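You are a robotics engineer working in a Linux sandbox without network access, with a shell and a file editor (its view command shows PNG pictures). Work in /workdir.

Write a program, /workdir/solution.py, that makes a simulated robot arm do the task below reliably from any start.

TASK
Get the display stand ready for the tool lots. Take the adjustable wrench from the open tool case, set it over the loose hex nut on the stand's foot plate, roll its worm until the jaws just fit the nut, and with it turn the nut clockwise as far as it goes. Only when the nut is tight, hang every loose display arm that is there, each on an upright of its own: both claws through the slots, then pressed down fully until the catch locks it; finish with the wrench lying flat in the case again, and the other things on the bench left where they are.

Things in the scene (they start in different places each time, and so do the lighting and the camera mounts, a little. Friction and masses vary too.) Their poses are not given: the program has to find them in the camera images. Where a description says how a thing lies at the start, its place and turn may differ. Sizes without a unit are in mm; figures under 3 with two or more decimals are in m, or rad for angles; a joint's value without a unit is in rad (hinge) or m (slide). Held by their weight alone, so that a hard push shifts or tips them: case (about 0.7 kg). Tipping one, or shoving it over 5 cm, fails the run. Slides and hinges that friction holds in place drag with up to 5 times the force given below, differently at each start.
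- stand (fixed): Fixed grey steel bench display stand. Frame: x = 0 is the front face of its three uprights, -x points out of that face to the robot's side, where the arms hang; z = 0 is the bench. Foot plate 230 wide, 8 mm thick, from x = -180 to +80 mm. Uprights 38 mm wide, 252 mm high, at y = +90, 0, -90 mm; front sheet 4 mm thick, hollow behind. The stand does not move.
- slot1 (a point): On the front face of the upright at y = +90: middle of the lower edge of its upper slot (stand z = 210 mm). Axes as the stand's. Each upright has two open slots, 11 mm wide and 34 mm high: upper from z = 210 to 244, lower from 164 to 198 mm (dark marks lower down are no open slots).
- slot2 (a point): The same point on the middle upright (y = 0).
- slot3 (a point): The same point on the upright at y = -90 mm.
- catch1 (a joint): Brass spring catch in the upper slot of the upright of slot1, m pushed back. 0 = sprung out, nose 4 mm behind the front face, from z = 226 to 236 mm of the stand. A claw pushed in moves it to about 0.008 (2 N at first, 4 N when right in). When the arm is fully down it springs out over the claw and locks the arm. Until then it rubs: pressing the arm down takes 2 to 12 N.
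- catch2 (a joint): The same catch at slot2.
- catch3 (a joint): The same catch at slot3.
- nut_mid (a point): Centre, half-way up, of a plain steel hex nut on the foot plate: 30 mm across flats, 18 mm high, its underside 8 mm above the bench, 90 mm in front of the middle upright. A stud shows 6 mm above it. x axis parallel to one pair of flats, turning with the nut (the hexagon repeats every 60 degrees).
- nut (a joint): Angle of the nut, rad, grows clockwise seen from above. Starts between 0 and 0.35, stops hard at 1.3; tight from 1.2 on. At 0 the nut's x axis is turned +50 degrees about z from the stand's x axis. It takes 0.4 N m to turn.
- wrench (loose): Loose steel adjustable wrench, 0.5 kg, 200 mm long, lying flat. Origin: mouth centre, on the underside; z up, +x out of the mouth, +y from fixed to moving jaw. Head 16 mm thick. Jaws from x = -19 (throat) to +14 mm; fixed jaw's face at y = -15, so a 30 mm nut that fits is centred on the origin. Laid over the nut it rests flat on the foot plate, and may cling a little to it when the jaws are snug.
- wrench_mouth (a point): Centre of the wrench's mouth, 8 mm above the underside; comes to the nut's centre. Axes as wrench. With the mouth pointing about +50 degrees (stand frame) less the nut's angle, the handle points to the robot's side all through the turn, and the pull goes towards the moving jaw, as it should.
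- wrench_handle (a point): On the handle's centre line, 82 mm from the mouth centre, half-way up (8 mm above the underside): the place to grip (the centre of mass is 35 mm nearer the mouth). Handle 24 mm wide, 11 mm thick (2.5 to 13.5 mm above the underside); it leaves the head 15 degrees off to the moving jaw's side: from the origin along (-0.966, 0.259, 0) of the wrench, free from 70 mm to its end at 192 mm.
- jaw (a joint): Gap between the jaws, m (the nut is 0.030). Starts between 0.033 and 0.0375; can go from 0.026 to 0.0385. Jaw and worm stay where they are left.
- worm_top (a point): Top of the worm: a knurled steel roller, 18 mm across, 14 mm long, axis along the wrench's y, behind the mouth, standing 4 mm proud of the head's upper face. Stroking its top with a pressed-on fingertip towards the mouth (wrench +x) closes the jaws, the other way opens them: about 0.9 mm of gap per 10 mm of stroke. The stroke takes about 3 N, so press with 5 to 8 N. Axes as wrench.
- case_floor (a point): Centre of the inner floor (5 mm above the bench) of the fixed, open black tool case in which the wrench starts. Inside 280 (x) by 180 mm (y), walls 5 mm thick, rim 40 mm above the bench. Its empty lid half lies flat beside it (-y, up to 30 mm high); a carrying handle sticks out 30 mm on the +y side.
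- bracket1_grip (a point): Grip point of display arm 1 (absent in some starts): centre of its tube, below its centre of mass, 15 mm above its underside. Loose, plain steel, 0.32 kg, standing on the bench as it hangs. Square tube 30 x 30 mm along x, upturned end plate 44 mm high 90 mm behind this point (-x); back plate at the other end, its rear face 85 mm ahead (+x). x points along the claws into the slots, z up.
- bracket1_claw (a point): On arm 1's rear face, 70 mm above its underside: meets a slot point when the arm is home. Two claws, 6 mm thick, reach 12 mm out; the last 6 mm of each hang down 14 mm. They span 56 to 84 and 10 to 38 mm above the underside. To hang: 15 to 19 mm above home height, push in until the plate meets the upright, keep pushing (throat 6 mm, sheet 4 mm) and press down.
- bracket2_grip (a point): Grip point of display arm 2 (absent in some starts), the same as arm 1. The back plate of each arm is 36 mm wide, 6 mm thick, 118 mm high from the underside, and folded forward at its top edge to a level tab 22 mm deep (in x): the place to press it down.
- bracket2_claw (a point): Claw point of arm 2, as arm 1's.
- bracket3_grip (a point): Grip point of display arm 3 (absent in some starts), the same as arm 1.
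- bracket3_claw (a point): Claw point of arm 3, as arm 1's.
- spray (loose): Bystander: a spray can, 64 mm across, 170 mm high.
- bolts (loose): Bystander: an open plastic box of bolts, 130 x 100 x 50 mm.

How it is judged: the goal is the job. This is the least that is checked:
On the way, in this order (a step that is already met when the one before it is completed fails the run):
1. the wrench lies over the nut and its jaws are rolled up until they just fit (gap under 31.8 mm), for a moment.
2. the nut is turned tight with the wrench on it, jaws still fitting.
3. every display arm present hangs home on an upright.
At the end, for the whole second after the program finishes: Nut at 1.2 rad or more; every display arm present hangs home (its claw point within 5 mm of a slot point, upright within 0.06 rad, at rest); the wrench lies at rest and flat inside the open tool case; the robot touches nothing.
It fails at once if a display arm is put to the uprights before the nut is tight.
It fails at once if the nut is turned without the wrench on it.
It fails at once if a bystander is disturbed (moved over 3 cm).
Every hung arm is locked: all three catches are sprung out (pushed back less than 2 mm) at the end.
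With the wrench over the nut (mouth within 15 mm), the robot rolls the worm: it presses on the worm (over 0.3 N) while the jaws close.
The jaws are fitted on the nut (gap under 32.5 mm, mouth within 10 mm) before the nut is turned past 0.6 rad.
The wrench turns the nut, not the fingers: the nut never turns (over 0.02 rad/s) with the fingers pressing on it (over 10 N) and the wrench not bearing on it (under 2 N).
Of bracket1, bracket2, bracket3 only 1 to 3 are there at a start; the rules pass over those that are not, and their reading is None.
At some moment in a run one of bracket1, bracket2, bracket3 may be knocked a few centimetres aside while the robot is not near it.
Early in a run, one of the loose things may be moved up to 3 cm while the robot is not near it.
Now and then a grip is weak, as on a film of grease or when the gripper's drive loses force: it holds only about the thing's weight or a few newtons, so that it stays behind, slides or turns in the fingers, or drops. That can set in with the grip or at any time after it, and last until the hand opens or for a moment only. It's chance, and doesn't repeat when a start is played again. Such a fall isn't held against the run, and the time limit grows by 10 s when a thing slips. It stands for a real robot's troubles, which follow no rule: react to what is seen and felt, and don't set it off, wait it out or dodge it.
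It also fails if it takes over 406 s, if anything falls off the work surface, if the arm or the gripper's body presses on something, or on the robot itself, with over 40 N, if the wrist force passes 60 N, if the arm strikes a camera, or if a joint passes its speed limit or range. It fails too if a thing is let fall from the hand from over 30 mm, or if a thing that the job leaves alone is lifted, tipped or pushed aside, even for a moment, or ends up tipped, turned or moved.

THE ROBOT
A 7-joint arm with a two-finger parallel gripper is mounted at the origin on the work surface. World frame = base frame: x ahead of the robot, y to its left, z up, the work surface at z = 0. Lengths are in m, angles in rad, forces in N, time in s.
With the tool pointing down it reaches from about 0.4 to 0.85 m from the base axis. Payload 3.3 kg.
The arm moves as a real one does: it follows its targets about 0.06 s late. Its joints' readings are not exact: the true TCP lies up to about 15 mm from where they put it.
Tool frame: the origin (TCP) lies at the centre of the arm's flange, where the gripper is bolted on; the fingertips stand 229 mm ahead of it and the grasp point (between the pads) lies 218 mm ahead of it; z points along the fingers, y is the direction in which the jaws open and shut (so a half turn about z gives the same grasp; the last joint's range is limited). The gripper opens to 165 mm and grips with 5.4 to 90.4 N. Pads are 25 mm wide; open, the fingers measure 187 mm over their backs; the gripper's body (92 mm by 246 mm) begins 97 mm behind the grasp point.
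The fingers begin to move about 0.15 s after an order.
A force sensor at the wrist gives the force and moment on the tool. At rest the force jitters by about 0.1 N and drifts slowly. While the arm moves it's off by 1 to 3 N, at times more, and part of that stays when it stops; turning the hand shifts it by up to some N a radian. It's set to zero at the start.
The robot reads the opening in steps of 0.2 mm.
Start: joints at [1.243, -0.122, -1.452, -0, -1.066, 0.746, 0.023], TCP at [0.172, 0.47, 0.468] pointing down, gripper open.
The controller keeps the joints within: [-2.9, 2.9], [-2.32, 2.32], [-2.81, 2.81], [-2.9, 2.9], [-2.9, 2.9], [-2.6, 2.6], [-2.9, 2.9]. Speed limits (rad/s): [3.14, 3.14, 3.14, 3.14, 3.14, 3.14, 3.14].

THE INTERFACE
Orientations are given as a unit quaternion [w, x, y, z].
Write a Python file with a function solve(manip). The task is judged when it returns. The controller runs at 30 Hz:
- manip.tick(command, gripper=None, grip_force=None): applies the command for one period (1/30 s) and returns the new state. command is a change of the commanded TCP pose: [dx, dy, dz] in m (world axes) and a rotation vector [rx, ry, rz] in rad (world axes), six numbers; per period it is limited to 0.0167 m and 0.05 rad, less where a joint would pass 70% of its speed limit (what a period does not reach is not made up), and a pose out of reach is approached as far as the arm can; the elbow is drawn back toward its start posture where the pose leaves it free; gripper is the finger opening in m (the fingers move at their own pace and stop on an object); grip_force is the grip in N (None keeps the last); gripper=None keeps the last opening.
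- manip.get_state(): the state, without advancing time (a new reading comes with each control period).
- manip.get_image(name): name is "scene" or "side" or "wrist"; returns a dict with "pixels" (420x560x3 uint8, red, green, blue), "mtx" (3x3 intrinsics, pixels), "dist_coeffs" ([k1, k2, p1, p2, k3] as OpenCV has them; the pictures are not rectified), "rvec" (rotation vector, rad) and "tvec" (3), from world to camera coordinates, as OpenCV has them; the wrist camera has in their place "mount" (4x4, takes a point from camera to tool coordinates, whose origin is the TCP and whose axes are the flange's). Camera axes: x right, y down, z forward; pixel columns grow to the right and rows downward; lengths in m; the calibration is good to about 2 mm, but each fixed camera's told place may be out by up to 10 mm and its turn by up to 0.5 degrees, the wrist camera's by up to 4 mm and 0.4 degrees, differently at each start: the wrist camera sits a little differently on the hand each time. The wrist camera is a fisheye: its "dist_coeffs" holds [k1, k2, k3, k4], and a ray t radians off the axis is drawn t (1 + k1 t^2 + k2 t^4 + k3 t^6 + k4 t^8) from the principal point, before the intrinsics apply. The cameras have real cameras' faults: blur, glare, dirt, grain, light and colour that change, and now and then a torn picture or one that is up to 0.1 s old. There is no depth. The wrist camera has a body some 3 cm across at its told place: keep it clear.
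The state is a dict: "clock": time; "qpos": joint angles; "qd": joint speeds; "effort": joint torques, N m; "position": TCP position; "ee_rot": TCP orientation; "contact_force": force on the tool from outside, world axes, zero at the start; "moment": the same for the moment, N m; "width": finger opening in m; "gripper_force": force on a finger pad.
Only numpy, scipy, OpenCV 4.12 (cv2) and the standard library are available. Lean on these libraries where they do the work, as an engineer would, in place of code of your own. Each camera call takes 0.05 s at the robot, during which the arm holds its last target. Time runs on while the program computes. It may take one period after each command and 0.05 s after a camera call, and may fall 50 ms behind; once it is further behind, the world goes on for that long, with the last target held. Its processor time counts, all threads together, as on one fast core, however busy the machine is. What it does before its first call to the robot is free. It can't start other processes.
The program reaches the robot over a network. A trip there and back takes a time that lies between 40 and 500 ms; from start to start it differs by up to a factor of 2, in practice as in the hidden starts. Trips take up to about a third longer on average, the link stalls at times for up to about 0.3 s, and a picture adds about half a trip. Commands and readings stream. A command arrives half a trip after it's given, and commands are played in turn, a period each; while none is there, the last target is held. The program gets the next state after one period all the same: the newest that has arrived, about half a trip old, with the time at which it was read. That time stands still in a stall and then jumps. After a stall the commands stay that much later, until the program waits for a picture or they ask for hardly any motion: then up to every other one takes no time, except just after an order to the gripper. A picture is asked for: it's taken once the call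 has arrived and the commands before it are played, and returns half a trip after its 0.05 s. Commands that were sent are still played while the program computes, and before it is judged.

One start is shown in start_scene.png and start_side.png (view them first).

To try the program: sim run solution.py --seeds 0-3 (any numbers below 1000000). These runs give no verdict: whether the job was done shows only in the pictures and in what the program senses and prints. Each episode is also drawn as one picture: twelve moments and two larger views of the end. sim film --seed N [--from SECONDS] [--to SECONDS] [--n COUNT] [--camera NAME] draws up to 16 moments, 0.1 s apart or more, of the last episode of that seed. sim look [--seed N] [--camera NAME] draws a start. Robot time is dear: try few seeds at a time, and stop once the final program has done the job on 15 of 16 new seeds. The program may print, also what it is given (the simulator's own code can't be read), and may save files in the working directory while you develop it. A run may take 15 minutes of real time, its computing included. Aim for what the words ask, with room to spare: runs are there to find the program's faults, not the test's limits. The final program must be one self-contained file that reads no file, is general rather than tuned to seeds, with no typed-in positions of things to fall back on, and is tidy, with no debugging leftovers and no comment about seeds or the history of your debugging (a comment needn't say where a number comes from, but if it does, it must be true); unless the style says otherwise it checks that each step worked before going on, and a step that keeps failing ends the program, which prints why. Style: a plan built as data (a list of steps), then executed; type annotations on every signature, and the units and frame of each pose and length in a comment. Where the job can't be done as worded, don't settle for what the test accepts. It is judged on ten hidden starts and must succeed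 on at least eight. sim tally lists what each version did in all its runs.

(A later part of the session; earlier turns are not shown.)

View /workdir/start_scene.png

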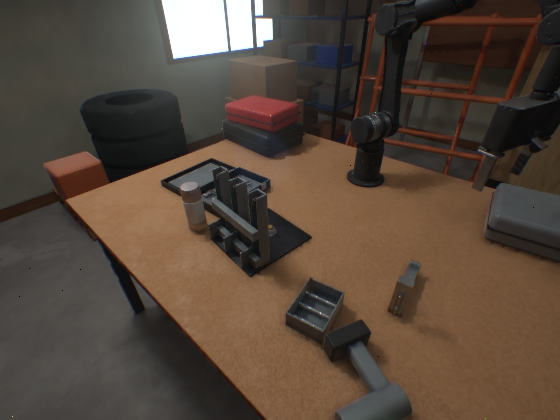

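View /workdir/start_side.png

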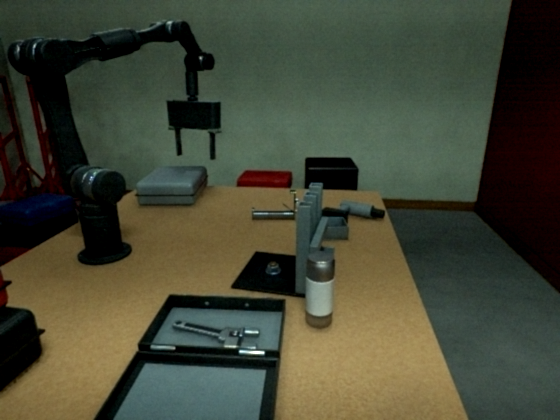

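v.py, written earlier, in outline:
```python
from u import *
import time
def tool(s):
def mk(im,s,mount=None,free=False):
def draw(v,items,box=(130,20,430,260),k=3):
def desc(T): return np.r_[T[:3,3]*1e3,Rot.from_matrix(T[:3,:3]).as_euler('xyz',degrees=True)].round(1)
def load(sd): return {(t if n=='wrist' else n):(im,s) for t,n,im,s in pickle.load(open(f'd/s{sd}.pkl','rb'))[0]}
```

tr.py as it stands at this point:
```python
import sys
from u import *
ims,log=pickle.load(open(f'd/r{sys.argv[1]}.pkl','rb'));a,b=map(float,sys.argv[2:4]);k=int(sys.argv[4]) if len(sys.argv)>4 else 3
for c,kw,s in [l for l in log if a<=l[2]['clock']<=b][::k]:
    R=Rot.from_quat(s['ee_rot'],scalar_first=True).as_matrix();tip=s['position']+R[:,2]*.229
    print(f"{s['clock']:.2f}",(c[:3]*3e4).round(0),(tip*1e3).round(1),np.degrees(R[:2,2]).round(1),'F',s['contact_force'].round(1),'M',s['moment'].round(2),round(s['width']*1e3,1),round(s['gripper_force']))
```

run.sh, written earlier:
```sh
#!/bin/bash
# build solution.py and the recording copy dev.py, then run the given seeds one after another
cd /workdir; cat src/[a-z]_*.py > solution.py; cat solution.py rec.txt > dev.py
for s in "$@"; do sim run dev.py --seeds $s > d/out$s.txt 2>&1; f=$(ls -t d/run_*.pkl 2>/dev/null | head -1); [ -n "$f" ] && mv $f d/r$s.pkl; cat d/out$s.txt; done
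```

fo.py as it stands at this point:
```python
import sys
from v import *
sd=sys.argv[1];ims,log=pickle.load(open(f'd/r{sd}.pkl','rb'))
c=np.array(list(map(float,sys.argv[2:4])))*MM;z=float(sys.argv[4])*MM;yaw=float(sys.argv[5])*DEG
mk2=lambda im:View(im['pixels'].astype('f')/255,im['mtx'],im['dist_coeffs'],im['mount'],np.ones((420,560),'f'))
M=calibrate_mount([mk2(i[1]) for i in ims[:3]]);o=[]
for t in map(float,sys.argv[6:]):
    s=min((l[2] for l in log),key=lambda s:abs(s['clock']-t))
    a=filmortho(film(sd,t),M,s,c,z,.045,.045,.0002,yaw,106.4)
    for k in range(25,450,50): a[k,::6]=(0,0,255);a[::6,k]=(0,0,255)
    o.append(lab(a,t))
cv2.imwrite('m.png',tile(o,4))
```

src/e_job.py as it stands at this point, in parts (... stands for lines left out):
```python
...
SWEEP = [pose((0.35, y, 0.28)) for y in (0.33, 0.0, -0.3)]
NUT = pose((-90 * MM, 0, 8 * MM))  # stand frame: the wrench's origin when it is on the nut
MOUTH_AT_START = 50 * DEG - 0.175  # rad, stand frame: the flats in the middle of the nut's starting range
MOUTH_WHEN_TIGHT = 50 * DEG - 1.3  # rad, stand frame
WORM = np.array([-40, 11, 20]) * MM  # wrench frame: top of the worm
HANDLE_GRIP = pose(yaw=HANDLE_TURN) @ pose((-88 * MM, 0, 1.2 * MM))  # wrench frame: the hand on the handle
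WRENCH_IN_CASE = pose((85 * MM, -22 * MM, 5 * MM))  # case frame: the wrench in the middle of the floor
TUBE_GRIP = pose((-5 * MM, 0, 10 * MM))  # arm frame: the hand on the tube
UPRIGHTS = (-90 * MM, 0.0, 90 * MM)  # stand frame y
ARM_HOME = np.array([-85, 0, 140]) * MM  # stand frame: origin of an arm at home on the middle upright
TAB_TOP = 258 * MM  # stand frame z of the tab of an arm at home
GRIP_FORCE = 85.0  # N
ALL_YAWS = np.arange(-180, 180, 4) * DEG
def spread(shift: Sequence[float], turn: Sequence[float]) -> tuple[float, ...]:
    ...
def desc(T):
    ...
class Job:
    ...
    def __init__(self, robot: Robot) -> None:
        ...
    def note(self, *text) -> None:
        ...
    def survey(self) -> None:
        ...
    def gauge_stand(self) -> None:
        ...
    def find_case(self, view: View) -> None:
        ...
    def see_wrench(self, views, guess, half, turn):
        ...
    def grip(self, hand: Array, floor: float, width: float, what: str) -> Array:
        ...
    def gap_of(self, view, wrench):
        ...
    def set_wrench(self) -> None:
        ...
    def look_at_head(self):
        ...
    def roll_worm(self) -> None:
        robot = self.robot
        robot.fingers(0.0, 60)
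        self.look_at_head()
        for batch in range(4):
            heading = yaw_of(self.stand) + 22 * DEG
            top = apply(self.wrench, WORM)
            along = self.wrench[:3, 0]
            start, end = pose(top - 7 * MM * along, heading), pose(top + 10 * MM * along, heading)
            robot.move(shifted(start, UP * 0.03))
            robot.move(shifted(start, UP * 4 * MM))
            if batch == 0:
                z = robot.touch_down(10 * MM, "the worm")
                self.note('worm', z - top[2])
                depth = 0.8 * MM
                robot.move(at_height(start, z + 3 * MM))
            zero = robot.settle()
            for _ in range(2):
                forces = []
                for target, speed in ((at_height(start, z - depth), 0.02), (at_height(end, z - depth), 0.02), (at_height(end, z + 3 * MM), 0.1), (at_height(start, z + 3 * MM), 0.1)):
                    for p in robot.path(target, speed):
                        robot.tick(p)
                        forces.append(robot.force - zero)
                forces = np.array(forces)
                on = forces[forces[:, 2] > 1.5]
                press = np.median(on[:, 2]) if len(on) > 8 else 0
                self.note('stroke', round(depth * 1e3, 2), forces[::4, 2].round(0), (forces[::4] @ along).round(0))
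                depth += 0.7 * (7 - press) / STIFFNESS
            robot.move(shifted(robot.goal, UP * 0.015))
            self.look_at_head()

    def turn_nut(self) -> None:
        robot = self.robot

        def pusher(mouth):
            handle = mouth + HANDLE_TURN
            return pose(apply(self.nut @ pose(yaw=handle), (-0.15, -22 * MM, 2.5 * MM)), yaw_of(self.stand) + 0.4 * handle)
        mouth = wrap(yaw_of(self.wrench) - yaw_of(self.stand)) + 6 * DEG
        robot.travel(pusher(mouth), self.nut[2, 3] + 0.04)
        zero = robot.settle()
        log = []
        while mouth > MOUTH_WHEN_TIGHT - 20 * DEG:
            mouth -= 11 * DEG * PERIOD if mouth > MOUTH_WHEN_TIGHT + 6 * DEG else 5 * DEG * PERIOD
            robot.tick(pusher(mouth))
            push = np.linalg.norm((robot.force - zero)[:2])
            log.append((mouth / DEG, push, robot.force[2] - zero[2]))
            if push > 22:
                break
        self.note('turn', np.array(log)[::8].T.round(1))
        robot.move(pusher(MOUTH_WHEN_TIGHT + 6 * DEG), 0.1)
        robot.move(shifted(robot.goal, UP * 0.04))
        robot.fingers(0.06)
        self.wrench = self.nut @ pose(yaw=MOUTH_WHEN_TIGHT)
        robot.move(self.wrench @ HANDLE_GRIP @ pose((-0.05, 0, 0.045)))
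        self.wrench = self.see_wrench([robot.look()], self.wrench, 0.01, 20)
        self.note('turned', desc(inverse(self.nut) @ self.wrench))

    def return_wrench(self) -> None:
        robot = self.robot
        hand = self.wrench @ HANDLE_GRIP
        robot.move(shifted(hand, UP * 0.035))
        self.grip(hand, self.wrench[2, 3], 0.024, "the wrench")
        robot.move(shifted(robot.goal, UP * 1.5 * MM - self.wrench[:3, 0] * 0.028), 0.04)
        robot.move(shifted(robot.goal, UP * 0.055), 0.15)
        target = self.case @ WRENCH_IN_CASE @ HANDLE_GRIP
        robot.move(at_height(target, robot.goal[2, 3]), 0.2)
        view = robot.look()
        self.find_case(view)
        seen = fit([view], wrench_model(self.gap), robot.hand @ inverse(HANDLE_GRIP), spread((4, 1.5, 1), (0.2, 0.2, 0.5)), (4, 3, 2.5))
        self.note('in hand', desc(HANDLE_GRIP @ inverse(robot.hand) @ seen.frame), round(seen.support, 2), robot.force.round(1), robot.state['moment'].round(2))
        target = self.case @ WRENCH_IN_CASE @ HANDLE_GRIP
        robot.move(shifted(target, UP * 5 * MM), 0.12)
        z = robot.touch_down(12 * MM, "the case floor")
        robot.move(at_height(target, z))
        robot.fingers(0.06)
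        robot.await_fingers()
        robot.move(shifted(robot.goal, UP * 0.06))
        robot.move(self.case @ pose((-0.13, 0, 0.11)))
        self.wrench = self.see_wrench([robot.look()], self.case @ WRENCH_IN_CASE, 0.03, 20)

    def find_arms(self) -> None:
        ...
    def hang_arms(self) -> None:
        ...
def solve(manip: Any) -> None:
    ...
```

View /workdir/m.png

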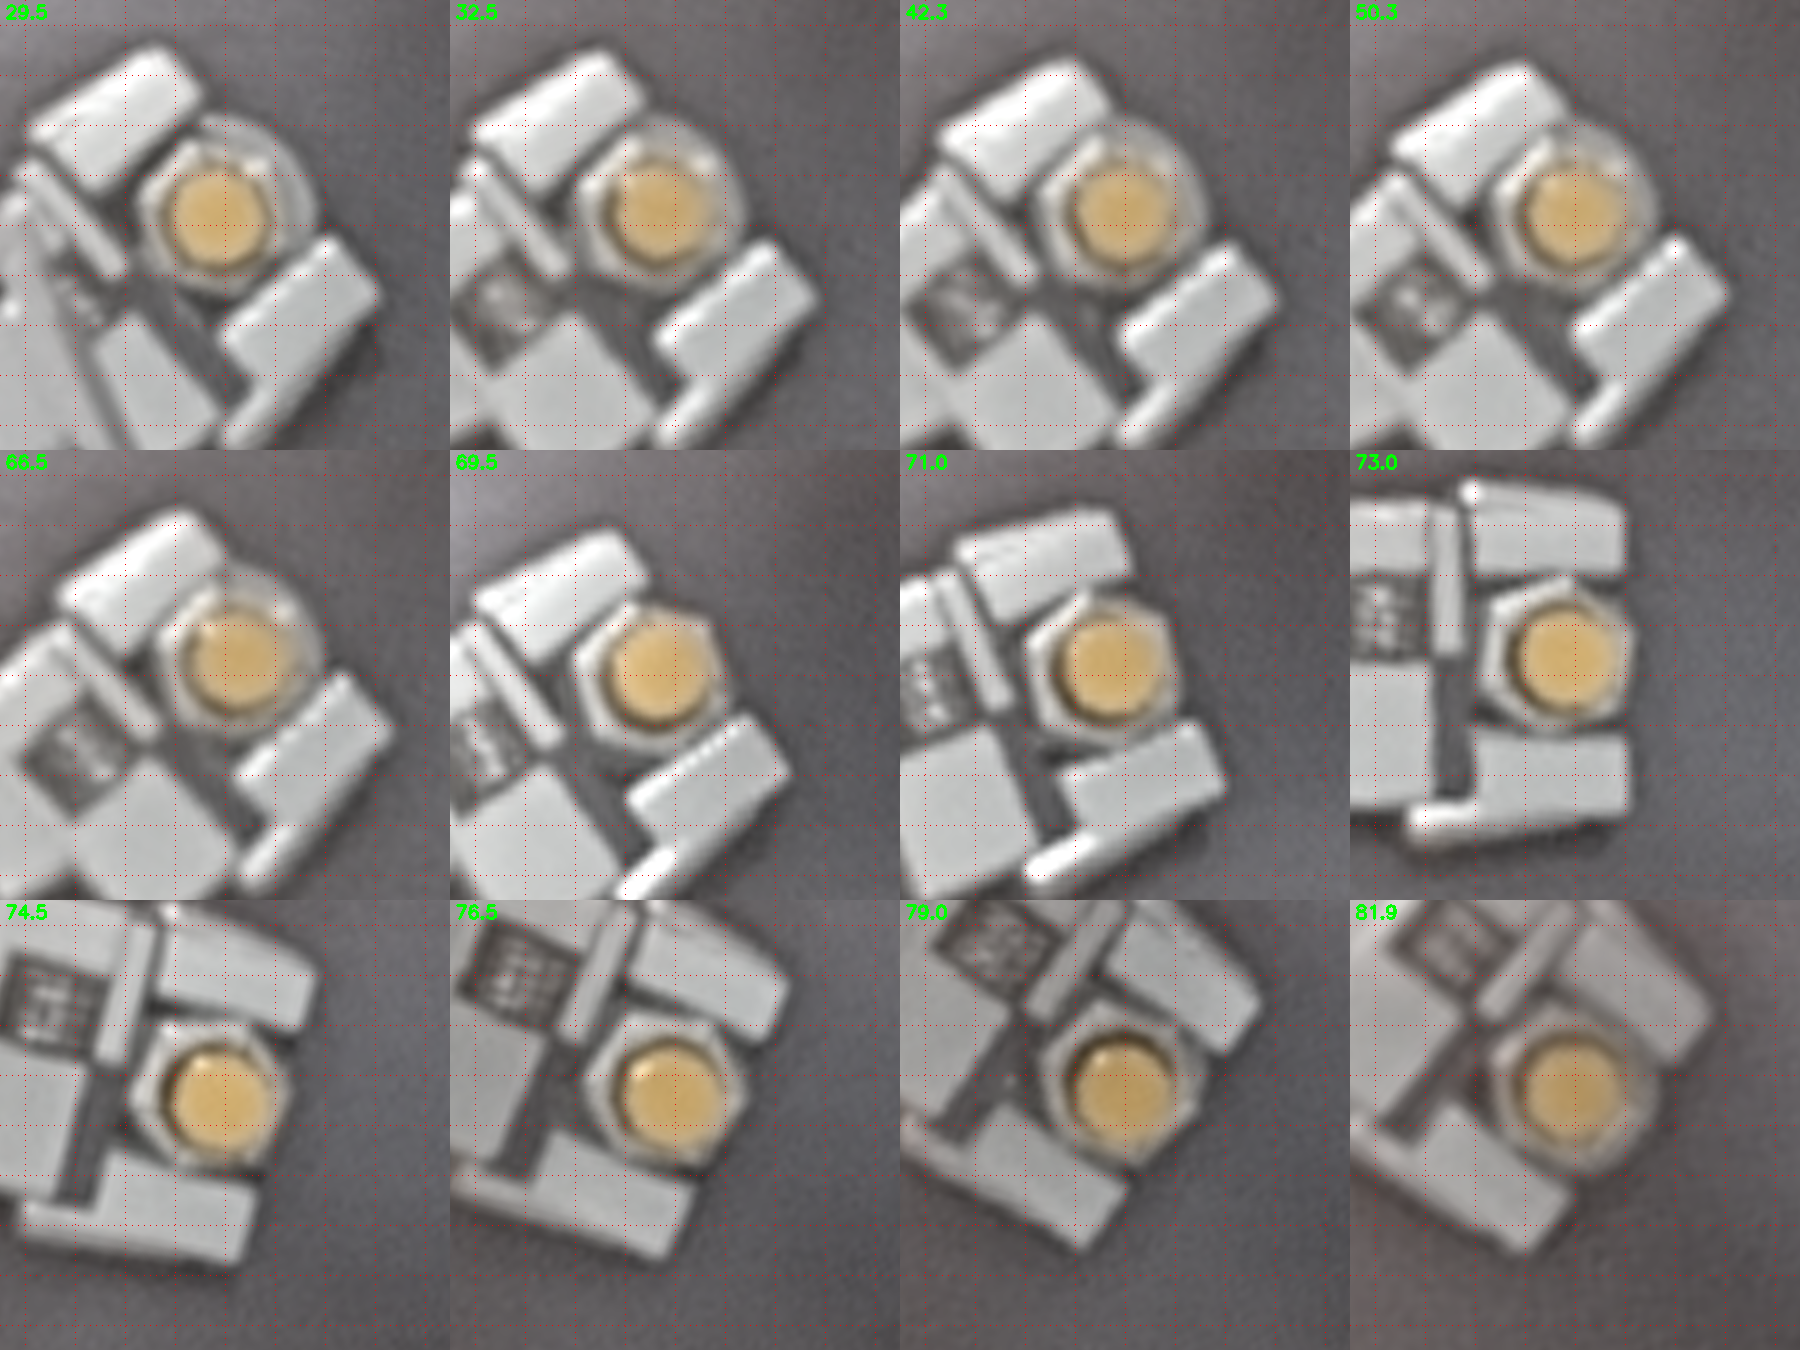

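```bash
cd /workdir; cat > ft.py <<'E'
import sys
from v import *
class Pin(View):
    def project(s,P):
        Q=(P-s.camera[:3,3])@s.camera[:3,:3];return Q[...,:2]/Q[...,2:]*s.matrix[0,0]+[299.5,224.5]
    @cached_property
    def light(s): return cv2.GaussianBlur(s.pixels,(0,0),.5)
    @cached_property
    def logs(s): return cv2.GaussianBlur(s.pixels,(0,0),.5)*2
mk2=lambda im:View(im['pixels'].astype('f')/255,im['mtx'],im['dist_coeffs'],im['mount'],np.ones((420,560),'f'))
class Run:
    def __init__(s,sd):
        s.sd=sd;s.ims,s.log=pickle.load(open(f'd/r{sd}.pkl','rb'));s.M=calibrate_mount([mk2(i[1]) for i in s.ims[:3]])
    def state(s,t): return min((l[2] for l in s.log),key=lambda x:abs(x['clock']-t))
    def view(s,k):
        st=s.log[s.ims[k][2]][2];v=mk2(s.ims[k][1])
        return replace(v,camera=tool(st)@s.M,clear=hand_mask(replace(v,camera=s.M),st['width'])),st
    def film(s,t,f=106.4):
        st=s.state(t);v=Pin(film(s.sd,t)[...,::-1].astype('f')/255,np.diag([f,f,1]),None,s.M,np.ones((450,600),'f'))
        c=v.clear.copy();c[203:]=0
        return replace(v,camera=tool(st)@s.M,clear=c)
E
cat > t.py <<'E'
from ft import *
r=Run(9);S=pose((.6776,-.0408,.007),4.9*DEG)
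print([round(r.view(k)[1]['clock'],1) for k in range(len(r.ims))])
t=r.view(3)[1]['clock']-.15
for f in(98,101,104,107,110):
    v=r.film(t,f);g=fit([v],STAND,S,[.005,.005,.01,.01,.01,.02],(6,5,4,3,2,2));print(f,desc(g.frame),g.support)
E
python3 t.py
```

```text
[2.1, 4.2, 6.2, 8.6, 15.6, 16.8, 22.1, 25.5, 32.8, 42.6, 50.6, 58.7, 66.8, 82.1]
98 [676.9 -40.5  11.8  -0.3  -0.    5. ] 0.7875527440990194
101 [676.2 -40.6   8.7  -0.4   0.    4.9] 0.8029866358953749
104 [675.1 -40.3  10.6  -0.3   0.    4.9] 0.7182479738629765
107 [674.  -40.4   8.1  -0.3   0.    4.9] 0.6781708686218517
110 [672.6 -40.5   5.7  -0.3   0.1   4.9] 0.6651150570104901
```

```bash
cd /workdir; sed -i 's/f=106.4/f=101/' ft.py; sed -i 's/yaw,106.4/yaw,101/' fo.py; cat >> ft.py <<'E'
def truth(r,t,nut,yaw):
    v=r.film(t);m=wrench_model(33)
    c=search([v],m,nut[:3,3],(.008,.008),yaw+np.arange(-30,31,1)*DEG,.001,1)[0].frame
    w=fit([v],m,c,[.002,.002,1e-4,1e-4,1e-4,.03],(2,2,1.5)).frame;ys=[]
    xs=np.linspace(-.012,.008,12);Y=np.arange(-45,50,.25)*MM
    P=np.stack(np.broadcast_arrays(xs[:,None],Y[None],.016),-1);p=sample(v.pixels.mean(2),v.project(apply(w,P))).mean(0);d=np.gradient(p)
    def pk(a,b,sg):
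        i=(Y>a*MM)&(Y<b*MM);q=np.maximum(sg*d[i]-.5*(sg*d[i]).max(),0);return (q@Y[i]/q.sum())/MM
    return desc(inverse(nut)@w)[[0,1,5]],np.round([pk(-37,-28,1),pk(-19,-12,-1),pk(13,25,1),pk(28,44,-1)],1),v,w
E
cat > t.py <<'E'
from ft import *
r=Run(9);S=pose((.6776,-.0408,.007),4.9*DEG);nut=S@pose((-.09,0,.008));o=[]
for t,y in((32.5,45),(42.3,45),(50.3,45),(58.4,45),(66.5,45),(69.5,40),(71,25),(73,5),(76.5,-20),(79,-35),(81.9,-35)):
    a,b,v,w=truth(r,t,nut,y*DEG);print(t,a,b,'inner',(b[2]-b[1]).round(1),'outer',(b[3]-b[0]).round(1))
    X,Y=np.meshgrid(np.arange(-85,25,.25),np.arange(55,-55,-.25))
    im=(cv2.remap(v.pixels,v.project(apply(w,np.stack([X,Y,0*X+16],-1)*MM)).astype('f'),None,cv2.INTER_CUBIC).clip(0,1)*255).astype('u1')[...,::-1].copy()
    for k in range(20,440,40): im[k,::6]=(0,0,255);im[::6,k]=(0,0,255)
    o.append(lab(im,t))
cv2.imwrite('m.png',tile(o,4))
E
python3 t.py; python3 tr.py 9 43.5 49.5 2 | cut -c1-110
```

View /workdir/m.png

```text
32.5 [ 4.8 -0.1 40.5] [-32.  -13.6  24.3  42.4] inner 37.9 outer 74.4
42.3 [ 7.1 -0.3 40.6] [-31.9 -13.6  21.2  40.7] inner 34.8 outer 72.6
50.3 [ 7.1  1.  42.6] [-32.4 -14.2  18.4  38.7] inner 32.6 outer 71.1
58.4 [ 7.5 -6.1 70.1] [-35.7 -13.5  22.6  29.3] inner 36.1 outer 65.0
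66.5 [ 9.   3.6 45.4] [-33.  -15.3  17.2  36.6] inner 32.5 outer 69.6
69.5 [ 0.5  0.1 37.2] [-32.8 -14.9  20.3  36.2] inner 35.2 outer 69.0
71 [ 2.1  1.1 24.1] [-32.8 -15.5  20.   36.5] inner 35.5 outer 69.3
73 [2.4 0.1 1.4] [-32.3 -15.3  20.6  37.8] inner 35.9 outer 70.1
76.5 [  2.5   0.9 -23.9] [-32.3 -16.   20.3  37.2] inner 36.3 outer 69.5
79 [  1.9   1.1 -35.7] [-32.2 -16.2  20.2  37. ] inner 36.4 outer 69.2
81.9 [  1.8   0.6 -37.5] [-32.7 -15.6  21.1  36.7] inner 36.7 outer 69.4
43.52 [0. 0. 0.] [548.1 -70.2  60.9] [-0.3  0.1] F [-1.2 -0.3 -0.1] M [-0.02  0.06 -0.01] 0.5 0
43.59 [0. 0. 0.] [549.  -70.4  56.1] [-0.1  0.1] F [-0.7  0.2 -0.4] M [-0.04 -0.07 -0.01] 0.5 0
43.65 [0. 0. 0.] [549.1 -70.5  50. ] [-0.1  0.1] F [-0.4 -0.7  0.5] M [-0.04 -0.02 -0.01] 0.5 0
43.70 [0. 0. 0.] [548.5 -70.5  44.6] [-0.2  0.1] F [-0.5 -0.8 -0.6] M [-0.03 -0.02 -0.01] 0.5 0
43.79 [0. 0. 0.] [547.4 -70.7  38.3] [-0.3  0.1] F [-1.2 -0.6 -1.7] M [-0.02  0.02 -0.01] 0.5 0
43.86 [0. 0. 0.] [547.5 -71.   37.7] [-0.3  0.1] F [-1.1 -0.1 -0.2] M [-0.01  0.02 -0.01] 0.5 0
43.90 [0. 0. 0.] [547.8 -71.3  37.8] [-0.3  0.1] F [-0.1  0.  -0.3] M [-0.06 -0.04  0.  ] 0.5 0
43.98 [0. 0. 0.] [547.9 -71.5  37.8] [-0.2  0. ] F [-0.2 -0.5 -0.5] M [-0.04 -0.03 -0.01] 0.5 0
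44.04 [ 0.  0. -2.] [547.8 -71.6  37.8] [-0.2  0. ] F [-0.  -0.2 -0.4] M [-0.04 -0.01 -0.01] 0.5 0
44.12 [ 0.  0. -8.] [547.9 -71.7  37.8] [-0.2  0. ] F [-0.1 -0.4 -0.5] M [-0.03  0.01 -0.02] 0.5 0
44.16 [  0.   0. -12.] [547.9 -71.8  37.8] [-0.2  0. ] F [-0.3 -0.4 -0.6] M [-0.03  0.01 -0.  ] 0.5 0
44.26 [  0.   0. -14.] [547.9 -71.8  37.8] [-0.2  0. ] F [-0.1 -0.4 -0.9] M [-0.04  0.01 -0.02] 0.5 0
44.33 [  0.   0. -14.] [548.  -71.8  37.8] [-0.2  0. ] F [-0.2 -0.4 -0.8] M [-0.03  0.01 -0.  ] 0.5 0
44.38 [  0.   0. -12.] [548.  -71.8  37.8] [-0.2  0. ] F [-0.  -0.3 -0.8] M [-0.03  0.01 -0.01] 0.5 0
44.46 [ 0.  0. -8.] [548.4 -71.8  37.7] [-0.2  0. ] F [-0.6 -0.5 -0.2] M [-0.03 -0.   -0.  ] 0.5 0
44.50 [ 0.  0. -2.] [548.6 -71.9  37.5] [-0.1  0. ] F [-0.1 -0.7 -0.1] M [-0.01 -0.01  0.  ] 0.5 0
44.59 [2. 2. 0.] [548.6 -71.8  36.4] [-0.1  0. ] F [-0.  -0.5  0.1] M [-0.03 -0.01  0.01] 0.5 0
44.66 [5. 4. 0.] [548.4 -71.9  35.3] [-0.1  0. ] F [ 0.3 -0.4 -0.3] M [-0.03  0.02 -0.01] 0.5 0
44.72 [7. 7. 0.] [548.4 -71.9  34.6] [-0.1  0. ] F [ 0.1 -0.7  1.2] M [-0.04  0.01 -0.01] 0.5 1
44.78 [9. 8. 0.] [548.3 -71.9  34.5] [-0.2  0. ] F [-0.2 -0.3  3.1] M [ 0.01  0.04 -0.01] 0.5 2
44.83 [10. 10.  0.] [548.3 -71.9  34.5] [-0.2  0. ] F [-0.3 -0.3  3.4] M [0.02 0.03 0.02] 0.5 2
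44.92 [12. 11.  0.] [548.3 -71.8  34.3] [-0.2  0. ] F [ 0.  -0.3  6.5] M [0.03 0.03 0.  ] 0.5 3
44.98 [13. 12.  0.] [548.3 -71.9  34.2] [-0.2  0. ] F [-0.4 -0.4  8.9] M [ 0.06  0.02 -0.01] 0.5 5
45.04 [14. 13.  0.] [548.3 -71.8  34.1] [-0.2  0. ] F [-0.2 -0.5 10.5] M [-0.01  0.03 -0.01] 0.5 5
45.10 [14. 13.  0.] [548.3 -71.8  34.1] [-0.3  0. ] F [-0.8 -0.7 10.7] M [ 0.01  0.16 -0.  ] 0.5 5
45.14 [14. 14.  0.] [548.4 -71.8  34. ] [-0.3  0. ] F [-2.2 -0.2 11.8] M [0.06 0.45 0.  ] 0.5 6
45.25 [14. 13.  0.] [548.4 -71.8  34. ] [-0.4  0. ] F [-3.7 -0.3 13.1] M [0.12 0.77 0.02] 0.5 7
45.32 [14. 13.  0.] [548.5 -71.8  34. ] [-0.5 -0. ] F [-4.6 -1.9 13.9] M [-0.28  1.04 -0.  ] 0.5 7
45.39 [13. 12.  0.] [548.5 -71.7  34. ] [-0.7 -0.1] F [-5.7 -1.5 14.6] M [-0.24  1.33  0.02] 0.5 7
45.45 [12. 11.  0.] [548.6 -71.7  34. ] [-0.8 -0.2] F [-6.3 -2.2 15.6] M [-0.51  1.6   0.01] 0.5 8
45.52 [10. 10.  0.] [549.  -71.3  34. ] [-0.8 -0.2] F [-7.2 -3.2 16. ] M [-0.58  1.69  0.03] 0.5 8
45.58 [9. 8. 0.] [549.6 -70.6  34.1] [-0.9 -0.2] F [-7.4 -2.5 15.9] M [-0.61  1.63  0.01] 0.5 8
45.65 [7. 7. 0.] [550.5 -69.8  34.2] [-0.9 -0.2] F [-6.8 -1.9 16.9] M [-0.42  1.55 -0.02] 0.5 8
45.73 [5. 4. 0.] [551.6 -68.6  34.3] [-0.8 -0.2] F [-6.4 -1.2 16.3] M [-0.26  1.5  -0.02] 0.5 8
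45.79 [2. 2. 0.] [552.4 -67.8  34.3] [-0.8 -0.2] F [-6.4 -1.6 16.5] M [-0.3   1.53 -0.02] 0.5 8
45.85 [0. 0. 2.] [552.9 -67.4  34.3] [-0.8 -0.2] F [-7.  -1.6 16.4] M [-0.41  1.61 -0.03] 0.5 8
45.92 [0. 0. 9.] [553.3 -66.8  34.2] [-0.9 -0.2] F [-6.9 -1.6 16.2] M [-0.39  1.61 -0.05] 0.5 8
45.99 [ 0.  0. 13.] [553.8 -66.4  34.2] [-0.9 -0.2] F [-6.6 -1.9 16.3] M [-0.36  1.6  -0.03] 0.5 8
46.05 [ 0.  0. 13.] [554.1 -66.1  34.2] [-0.9 -0.2] F [-6.5 -1.7 16.1] M [-0.33  1.59 -0.03] 0.5 8
46.12 [0. 0. 9.] [554.2 -66.   34.3] [-0.9 -0.2] F [-6.4 -1.6 15. ] M [-0.32  1.57 -0.03] 0.5 8
46.18 [0. 0. 2.] [554.2 -65.9  34.3] [-0.9 -0.2] F [-6.  -1.6 13.2] M [-0.33  1.49 -0.02] 0.5 7
46.22 [-17. -17.   0.] [554.2 -65.9  34.4] [-0.9 -0.2] F [-6.  -1.4 11.9] M [-0.34  1.42 -0.03] 0.5 6
46.33 [-33. -32.   0.] [554.2 -65.9  34.5] [-0.9 -0.2] F [-5.4 -1.6  9.5] M [-0.36  1.26 -0.01] 0.5 5
46.38 [-41. -40.   0.] [554.2 -65.9  34.6] [-0.9 -0.2] F [-5.1 -1.6  7.3] M [-0.39  1.19 -0.02] 0.5 4
46.46 [-41. -40.   0.] [554.2 -65.9  34.7] [-0.9 -0.2] F [-4.8 -2.   5.6] M [-0.42  1.09 -0.02] 0.5 3
46.52 [-33. -32.   0.] [554.2 -65.8  34.6] [-0.9 -0.2] F [-4.4 -1.8  5.2] M [-0.48  1.08 -0.02] 0.5 3
46.57 [-17. -17.   0.] [555.  -65.3  34.8] [-0.7 -0.1] F [0.2 1.4 2.3] M [-0.04  0.14 -0.02] 0.5 1
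46.62 [ 0.  0. -2.] [555.2 -65.2  34.9] [-0.6 -0. ] F [-0.5 -0.2  0.5] M [-0.01  0.05 -0.02] 0.5 0
46.73 [ 0.  0. -7.] [554.4 -66.8  35.3] [-0.1  0. ] F [-0.2 -0.1  0.2] M [-0.06 -0.02  0.  ] 0.5 0
46.77 [  0.   0. -10.] [552.3 -68.5  35.5] [-0.2  0. ] F [-0.5 -0.7 -0.3] M [-0.04  0.04 -0.02] 0.5 0
46.85 [  0.   0. -10.] [549.  -71.7  35.8] [-0.2  0. ] F [-0.6 -0.5 -1.4] M [-0.03  0.05 -0.01] 0.5 0
46.92 [ 0.  0. -7.] [547.5 -73.8  36.1] [-0.3 -0. ] F [-1.6 -2.9  0.1] M [-0.28  0.07 -0.  ] 0.5 0
46.98 [ 0.  0. -2.] [547.9 -72.8  36.1] [-0.2  0. ] F [-0.7 -0.  -0.3] M [-0.01  0.03 -0.  ] 0.5 0
47.06 [2. 2. 0.] [548.4 -71.9  35.8] [-0.2  0. ] F [-0.4 -0.3 -0.4] M [-0.03  0.03 -0.01] 0.5 0
47.12 [5. 4. 0.] [548.2 -71.3  35.4] [-0.2  0. ] F [0.2 0.9 0. ] M [ 0.08 -0.01 -0.01] 0.5 0
47.17 [7. 7. 0.] [548.  -71.4  35.1] [-0.2  0. ] F [-0.  -0.5 -0. ] M [-0.06 -0.    0.  ] 0.5 0
47.26 [9. 8. 0.] [547.8 -71.7  34.8] [-0.2  0. ] F [ 0.1 -0.4 -0.1] M [-0.   -0.01  0.  ] 0.5 0
47.33 [10. 10.  0.] [547.8 -71.7  34.8] [-0.2  0. ] F [-0.1 -0.1  0.3] M [0.01 0.04 0.  ] 0.5 0
47.38 [12. 11.  0.] [547.9 -71.6  34.8] [-0.2  0. ] F [-0.2 -0.2  0.1] M [-0.02  0.05 -0.01] 0.5 0
47.44 [13. 12.  0.] [548.  -71.6  34.8] [-0.2  0. ] F [-0.1 -0.4  0.5] M [-0.04  0.06 -0.01] 0.5 0
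47.49 [14. 13.  0.] [547.9 -71.6  34.6] [-0.2  0. ] F [ 0.1 -0.8  2.2] M [-0.09  0.04 -0.01] 0.5 1
47.57 [14. 13.  0.] [547.9 -71.6  34.4] [-0.3  0.1] F [-0.6 -0.6  4.5] M [-0.03  0.03 -0.02] 0.5 2
47.65 [14. 14.  0.] [548.1 -71.4  34.3] [-0.4  0. ] F [-2.8 -2.1  5.9] M [-0.46  0.51 -0.01] 0.5 3
47.73 [14. 13.  0.] [548.2 -71.4  34.3] [-0.5 -0.1] F [-3.9 -1.9  6.3] M [-0.4   0.85  0.  ] 0.5 3
47.78 [14. 13.  0.] [548.2 -71.3  34.3] [-0.6 -0.2] F [-4.7 -3.6  7.3] M [-0.85  1.11 -0.  ] 0.5 4
47.85 [13. 12.  0.] [548.6 -70.9  34.4] [-0.7 -0.2] F [-5.3 -4.3  8.1] M [-0.95  1.18 -0.02] 0.5 4
47.92 [12. 11.  0.] [549.3 -70.1  34.4] [-0.7 -0.2] F [-4.9 -4.1  8.3] M [-0.96  1.18 -0.03] 0.5 5
47.98 [10. 10.  0.] [550.  -69.5  34.5] [-0.7 -0.2] F [-4.7 -3.6  9. ] M [-0.83  1.18 -0.02] 0.5 4
48.06 [9. 8. 0.] [551.1 -68.3  34.6] [-0.7 -0.2] F [-5.1 -2.2  9.3] M [-0.68  1.19 -0.04] 0.5 4
48.12 [7. 7. 0.] [551.9 -67.5  34.6] [-0.7 -0.2] F [-5.2 -2.4  8.9] M [-0.66  1.17 -0.01] 0.5 4
48.17 [5. 4. 0.] [552.6 -66.7  34.6] [-0.7 -0.2] F [-4.8 -2.6  8.9] M [-0.68  1.21 -0.02] 0.5 4
48.26 [2. 2. 0.] [553.5 -65.7  34.5] [-0.7 -0.2] F [-5.1 -2.6  8.9] M [-0.68  1.22 -0.03] 0.5 4
48.33 [0. 0. 2.] [554.1 -65.1  34.5] [-0.7 -0.2] F [-5.3 -2.5  8.2] M [-0.67  1.23 -0.02] 0.5 4
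48.38 [0. 0. 7.] [554.6 -64.6  34.5] [-0.8 -0.2] F [-5.5 -2.9  8.4] M [-0.69  1.24 -0.02] 0.5 4
48.44 [ 0.  0. 10.] [554.9 -64.2  34.5] [-0.8 -0.2] F [-5.3 -2.9  8.4] M [-0.68  1.25 -0.02] 0.5 4
48.52 [ 0.  0. 10.] [555.3 -63.9  34.5] [-0.8 -0.2] F [-5.3 -2.6  8.6] M [-0.69  1.25 -0.03] 0.5 4
48.59 [0. 0. 7.] [555.3 -63.8  34.5] [-0.8 -0.2] F [-5.4 -2.6  8. ] M [-0.68  1.22 -0.03] 0.5 4
48.66 [0. 0. 2.] [555.4 -63.8  34.6] [-0.8 -0.2] F [-5.1 -2.6  6.6] M [-0.67  1.16 -0.02] 0.5 3
48.72 [-17. -17.   0.] [555.9 -63.4  34.7] [-0.7 -0.2] F [-2.7 -1.9  2.4] M [-0.45  0.45 -0.02] 0.5 2
48.79 [-33. -32.   0.] [557.6 -61.5  34.8] [-0.5  0. ] F [-1.  -1.  -0.6] M [-0.08  0.06 -0.01] 0.5 0
48.85 [-41. -40.   0.] [559.3 -60.5  35.1] [-0.3  0.1] F [-0.6 -0.5 -1.4] M [-0.02  0.05  0.  ] 0.5 0
48.92 [-41. -40.   0.] [560.8 -59.7  35.8] [-0.1  0. ] F [-0.7 -0.9  0.1] M [-0.02  0.04 -0.01] 0.5 0
48.97 [-33. -32.   0.] [561.1 -59.2  36. ] [-0.1  0. ] F [-0.5 -0.2 -0.3] M [-0.04  0.    0.  ] 0.5 0
49.05 [-17. -17.   0.] [561.2 -58.7  36.2] [-0.   0.1] F [ 1.   0.2 -0.3] M [ 0.09 -0.09 -0.01] 0.5 0
49.12 [ 0.  0. 10.] [559.7 -60.9  36.8] [-0.   0.1] F [ 0.9 -0.3  0. ] M [-0.01 -0.03  0.01] 0.5 0
49.17 [ 0.  0. 43.] [556.9 -63.3  36.9] [-0.1  0.1] F [ 0.1 -0.2 -0.5] M [-0.02 -0.   -0.  ] 0.5 0
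49.24 [ 0.  0. 59.] [553.4 -66.4  36.7] [-0.1  0.1] F [-1.  -0.8  0.7] M [-0.03  0.01  0.  ] 0.5 0
49.30 [ 0.  0. 59.] [550.8 -69.   36.7] [-0.2  0.1] F [-0.2  0.4 -0.2] M [-0.03  0.03  0.01] 0.5 0
49.39 [ 0.  0. 43.] [548.1 -73.1  36.8] [-0.2  0.1] F [-1.9 -3.1 -0.1] M [-0.25  0.07 -0.01] 0.5 0
49.45 [ 0.  0. 10.] [547.9 -73.3  37.3] [-0.2  0. ] F [-1.   0.4 -0.1] M [-0.03  0.03 -0.  ] 0.5 0
```

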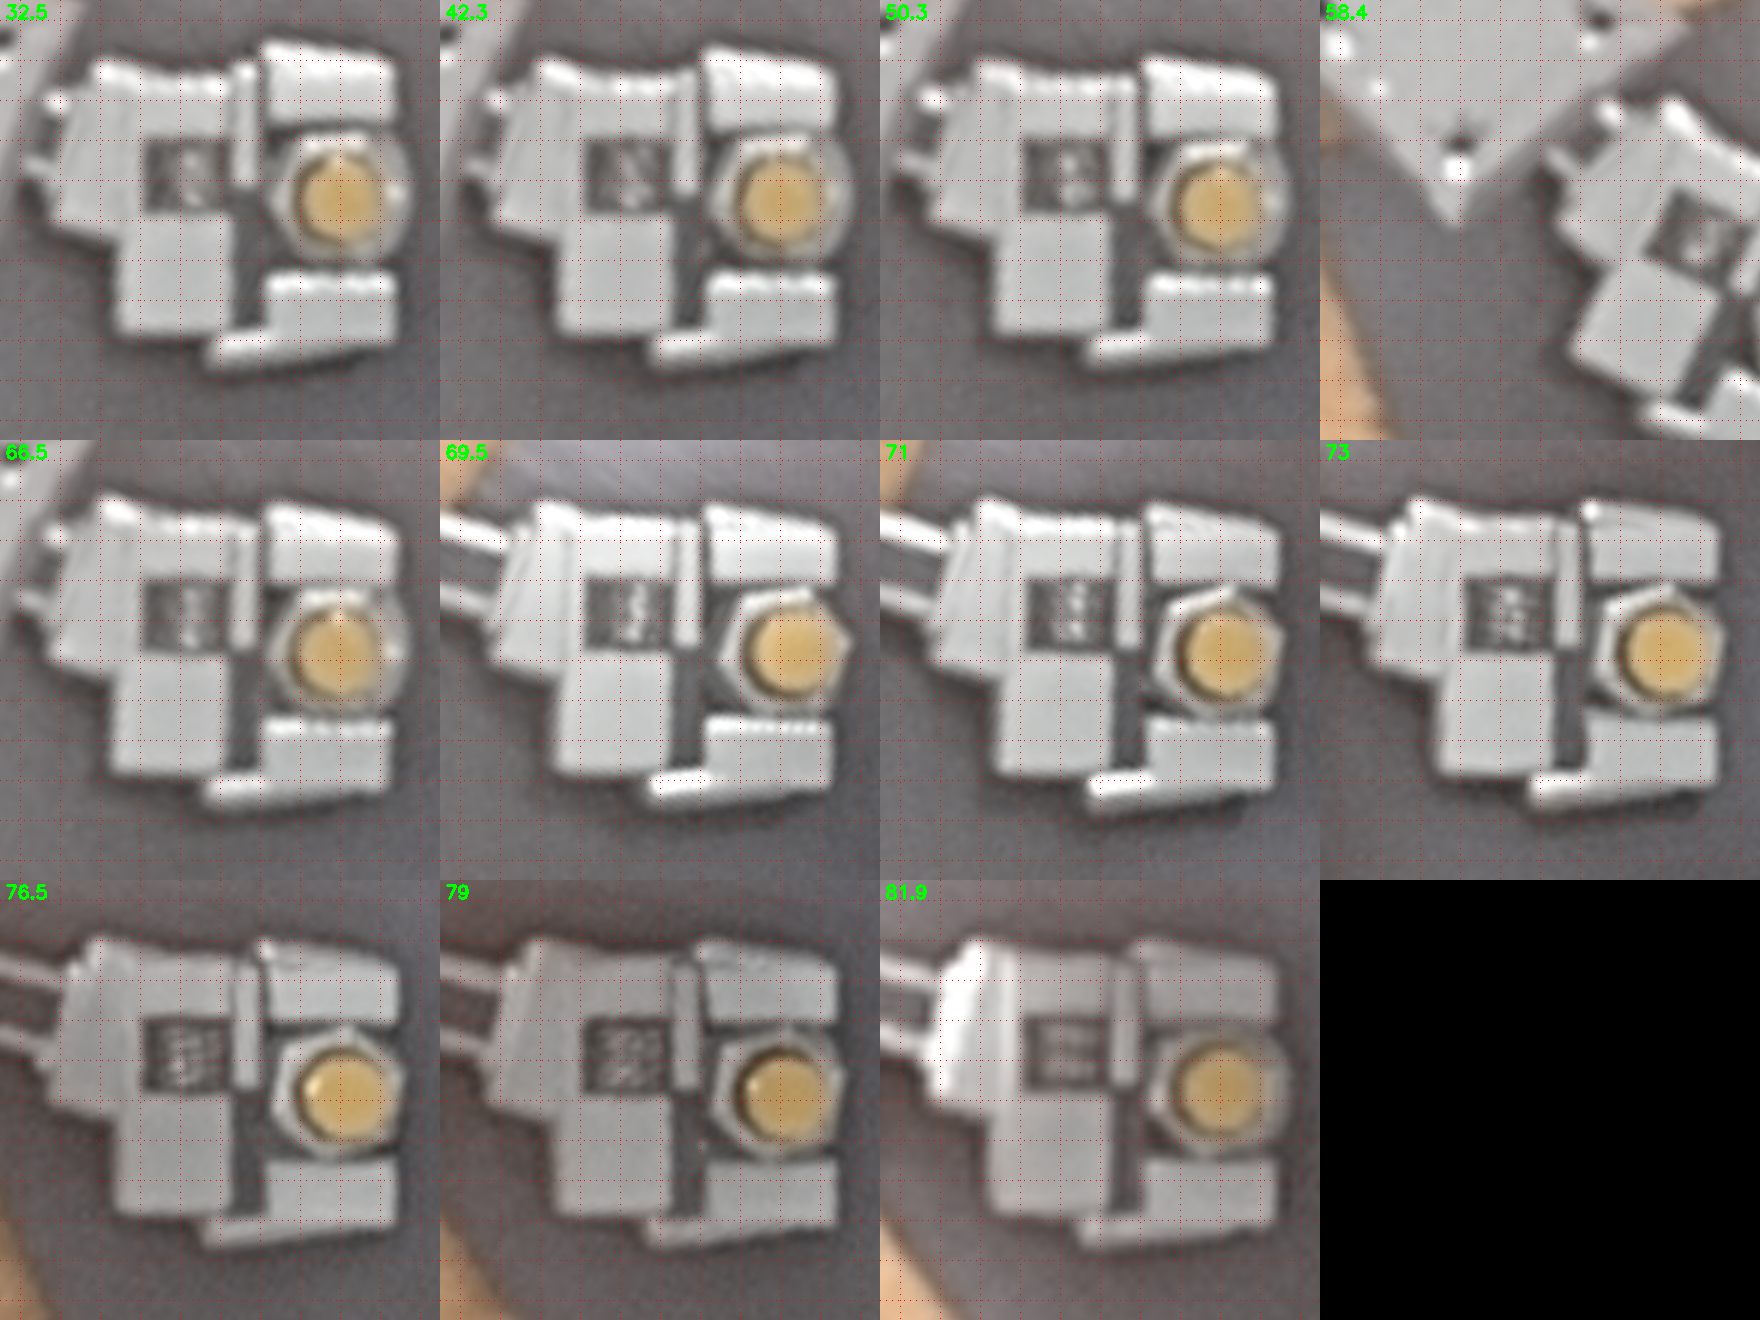

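```bash
cd /workdir; python3 - <<'E'
s=open('src/e_job.py').read()
a=s.index("        for batch in range(4):");b=s.index("    def turn_nut")
s=s[:a]+'''        heading = yaw_of(self.stand) + 22 * DEG
        top = apply(self.wrench, WORM)
        along = self.wrench[:3, 0]
        spot = lambda x, z: at_height(pose(top + x * MM * along, heading), z)
        robot.move(spot(0, top[2] + 0.03))
        robot.move(spot(0, top[2] + 4 * MM))
        z = robot.touch_down(10 * MM, "the worm")
        robot.move(spot(0, z + 4 * MM))
        robot.move(spot(-9, z + 3 * MM), 0.06)
        zero = robot.settle()
        depth = 0.5 * MM
        for k in range(14):
            log = []
            for target, speed in ((spot(-9, z - depth), 0.02), (spot(14, z - depth), 0.025), (spot(10, z + 4 * MM), 0.04), (spot(-9, z + 3 * MM), 0.06)):
                for p in robot.path(target, speed):
                    robot.tick(p)
                    log.append(((robot.hand[:3, 3] - top) @ along, (robot.force - zero)[2], (zero - robot.force) @ along))
            log = np.array(log)
            on = log[(log[:, 1] > 2) & (log[:, 0] > -6 * MM)]
            press = np.median(on[:, 1]) if len(on) > 8 else 0
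            self.note('stroke', round(depth * 1e3, 2), np.median(on[:, 1:], 0).round(1), (np.percentile(on[:, 0], 90) * 1e3).round(1), log[10:68:4, 1].round(0), log[10:68:4, 2].round(0))
            depth += 0.5 * (8 - press) / STIFFNESS
        robot.move(shifted(robot.goal, UP * 0.015))
        self.look_at_head()

'''+s[b:]
s=s.replace("""        robot.move(shifted(robot.goal, UP * 1.5 * MM - self.wrench[:3, 0] * 0.028), 0.04)
""","""        robot.move(shifted(robot.goal, UP * 1.5 * MM))
        stuck = robot.feel(-self.wrench[:3, 0], 0.03, 15, 0.02, 0.015)
        self.note('pull', stuck is None, robot.force, robot.state['moment'])
        if stuck is not None:
            raise StepFailed('stuck')
""")
open('src/e_job.py','w').write(s)
E
./run.sh 9
```

```text
seed 9: ran (98.22 s, 0.33 s of it while the program computed)
  peaks (forces smoothed over 0.04 s; joint_speed as a share of its limit): {'wrist_N': 36.51, 'joint_speed': 0.4}
  printed:
       6.2 s  mount [-69.9   6.   19.4 -12.5  -0.2 -89.9] stand [679.5 -38.5   7.6  -0.2  -0.1   4.7] 0.65 case [ 485.5 -398.4    3.2    0.2    0.     4.9] 0.66
      13.4 s  plate 0.014938119288902596 [677.6 -40.7   7.1  -0.4  -0.2   4.9] 0.61
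      15.7 s  case [ 482.3 -400.5    5.9    0.1    0.     5.3] 0.91 0.54
      15.7 s  wrench [0.57, 0.31] [ 571.4 -417.1   11.9    0.     0.     5.3] [ 570.6 -417.6   11.9    0.    -0.     6.1] 0.54
      16.9 s  wrench [0.51] [ 571.1 -417.1   11.9    0.     0.     6.1] [ 569.8 -417.4   12.    -0.     0.     6.3] 0.53
      20.8 s  gripped the wrench 23.6 floor 12.0 12.9 [-0.9 -0.4 -2. ] 83.74989844386619
      22.1 s  in hand [ 3.4  0.3 -0.  -0.   0.   0.1] 0.22 [-0.3 -0.1 -5.7] [ 0.01  0.26 -0.01]
      22.1 s  gap 34.57 0.52 0.04 [0.2 0.7] [-0.3  0.3]
      25.5 s  in hand [ 2.6  0.3  0.  -0.   0.   0.1] 0.42 [-0.1 -0.4 -5.6] [-0.17  0.16 -0.01]
      25.5 s  gap 35.21 0.45 0.39 [0.4 0.2] [-0.1  0.4]
      25.5 s  stud [ 0.1 -0.8 -8.   0.   0.  -0. ] 0.71
      29.5 s  slid [ 2.7 -2.4  4.1  0.   0.3  0. ] [-4.5 -3.8 -3.7]
      32.7 s  head [ 4.4  0.6  0.  -0.   0.  40.8] 0.39
      32.7 s  gap 37.64 0.59 0.46 [-0.  1.] [0.2 3.6]
      39.2 s  stroke 0.5 [6.7 4. ] 8.9 [0. 0. 0. 1. 1. 6. 7. 7. 7. 7. 7. 7. 7. 6. 5.] [ 0. -0. -0.  0. -0.  2.  4.  4.  4.  4.  4.  4.  4.  4.  4.]
      42.0 s  stroke 0.61 [7.2 4.8] 9.0 [-0.  0. -0. -0.  4.  7.  9.  9.  8.  7.  7.  7.  8.  7.  7.] [0. 0. 0. 0. 2. 2. 5. 5. 4. 5. 5. 5. 5. 5. 5.]
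      44.8 s  stroke 0.67 [8.1 5.8] 8.1 [-1. -0.  0.  0.  6.  7.  8.  8.  8.  8.  9.  8.  8.  8.  7.] [-0.  0.  0.  0.  2.  2.  5.  5.  5.  7.  6.  6.  6.  5.  5.]
      47.6 s  stroke 0.67 [8.4 6.5] 7.8 [-0.  0.  0.  0.  6.  7.  9.  9.  8. 10. 10. 10.  8.  8.  7.] [ 1.  0. -0.  0.  2.  2.  6.  6.  6.  6.  7.  7.  6.  7.  4.]
      50.4 s  stroke 0.63 [9.3 6.1] 8.3 [-0.  0.  0. -0.  4.  8.  8.  8.  8.  9. 10. 10. 10.  9.  9.] [-0.  0.  0.  0.  2.  2.  6.  6.  6.  6.  7.  7.  6.  2.  4.]
      53.2 s  stroke 0.53 [9.1 6.4] 7.7 [-0. -0. -0.  0.  5.  6.  8.  9.  9.  9.  9. 10. 10.  9.  8.] [-0.  0. -0.  0.  2.  2.  5.  7.  7.  7.  7.  8.  7.  6.  4.]
      56.0 s  stroke 0.44 [8.5 6.3] 7.7 [-0. -1. -0.  0.  4.  6.  7.  8.  9.  8.  9.  9.  8.  8.  8.] [-0. -0. -0.  0.  1.  2.  5.  6.  6.  6.  7.  8.  6.  5.  4.]
      58.8 s  stroke 0.4 [7.9 6.1] 8.0 [ 0. -1. -0. -0.  2.  6.  8.  9.  9.  9.  9.  8.  8.  7.  7.] [0. 0. 0. 0. 2. 2. 6. 6. 6. 7. 7. 6. 6. 5. 5.]
      61.6 s  stroke 0.41 [7.5 4.7] 9.4 [-1. -0. -0. -0. -0.  5.  7.  8.  7.  8.  8.  7.  9.  8.  3.] [ 2. -0.  0.  0. -0.  2.  6.  6.  6.  6.  8.  3.  5.  5.  2.]
      64.4 s  stroke 0.45 [8.7 6.5] 8.2 [ 0.  0. -0.  0.  4.  6.  8.  9.  8.  9.  9.  8.  9.  9.  2.] [ 0.  0.  0. -0.  2.  2.  6.  7.  7.  8.  8.  6.  6.  5.  2.]
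      67.2 s  stroke 0.39 [8.3 6.2] 8.4 [ 0.  1.  0. -0.  2.  6.  7.  8.  8.  9.  8. 10.  8.  9.  2.] [ 0. -0.  1.  0.  1.  2.  6.  6.  5.  6.  7.  6.  6.  7.  2.]
      69.9 s  stroke 0.37 [8.4 6.4] 7.2 [-0. -0.  0. -0.  0.  6.  7.  9.  8.  8.  9.  8.  8.  8.  8.] [-0. -0. -0. -0.  0.  2.  4.  7.  7.  6.  6.  6.  5.  7.  6.]
      72.8 s  stroke 0.34 [7.4 5.2] 9.0 [-0. -0.  0. -0.  0.  5.  7.  8.  8.  8.  8.  3.  5.  5.  5.] [-0.  0. -0. -0. -0.  2.  6.  5.  5.  6.  6.  3.  5.  4.  4.]
      75.6 s  stroke 0.39 [7.  5.3] 8.9 [-0.  0.  0.  0.  0.  6.  7.  9.  9.  9.  9.  6.  5.  6.  6.] [0. 1. 0. 0. 1. 2. 6. 6. 6. 7. 7. 2. 4. 5. 5.]
      77.2 s  head [ 4.2  0.8  0.  -0.   0.  42.8] 0.46
      77.2 s  gap 40.38 0.54 0.51 [ 0.4 -1.4] [0.1 1.3]
      88.6 s  turn [[ 48.5  45.5  42.6  39.7  36.7  33.8  30.9  27.9  25.   22.1  19.1  16.2  13.3  10.3   7.4   4.5   1.5  -1.4  -4.3  -7.3 -10.2 -13.1 -16.1 -18.8 -20.1 -21.5 -22.8 -24.1 -25.5 -26.8 -28.1 -29.5 -30.8 -32.1 -33.5 -34.8
      -36.1 -37.5]
     [  0.1   0.7   1.    5.4   7.5   7.4   7.3   7.1   6.9   7.4   7.5   8.    9.1   7.7   7.7   9.2   9.7   9.9   9.4   9.5  10.1   9.6  11.2  11.7  11.7  11.5  12.3  12.8  12.4  13.2  12.9  13.2  11.8  12.   13.2  15.1
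       17.7  18.4]
     [ -0.2  -0.2   0.   -2.   -1.9  -2.5  -2.2  -2.8  -2.7  -1.9  -2.6  -2.8  -3.7  -2.7  -3.6  -2.5  -3.   -3.5  -2.8  -2.1  -2.7  -2.4   1.3   1.    1.3   2.3   1.8   2.9   2.8   3.9   3.6   3.4   3.    3.5   3.6   4.5
        5.8   8.2]]
      91.0 s  wrench [0.41] [588.1 -49.2  14.9   0.    0.  -27.5] [588.8 -51.   14.9   0.    0.  -27.1] 0.4
      91.0 s  turned [  0.5  -1.9   0.    0.    0.  -32. ]
      94.9 s  gripped the wrench 23.8 floor 14.9 14.9 [ 2.2  1.2 -2.3] 84.25095266040444
      96.7 s  pull False [ 20.43638162  -4.914416   -24.07275184] [-1.14059113 -3.89193871  1.44064526]
    Traceback (most recent call last):
      File "/workdir/dev.py", line 876, in solve
        try: _solve(r)
             ~~~~~~^^^
      File "/workdir/dev.py", line 861, in solve
        step()
        ~~~~^^
      File "/workdir/dev.py", line 771, in return_wrench
        raise StepFailed('stuck')
    program.StepFailed: stuck
seed 9 drawn, picture: /workdir/pics/film_10_9.png
1 run
```

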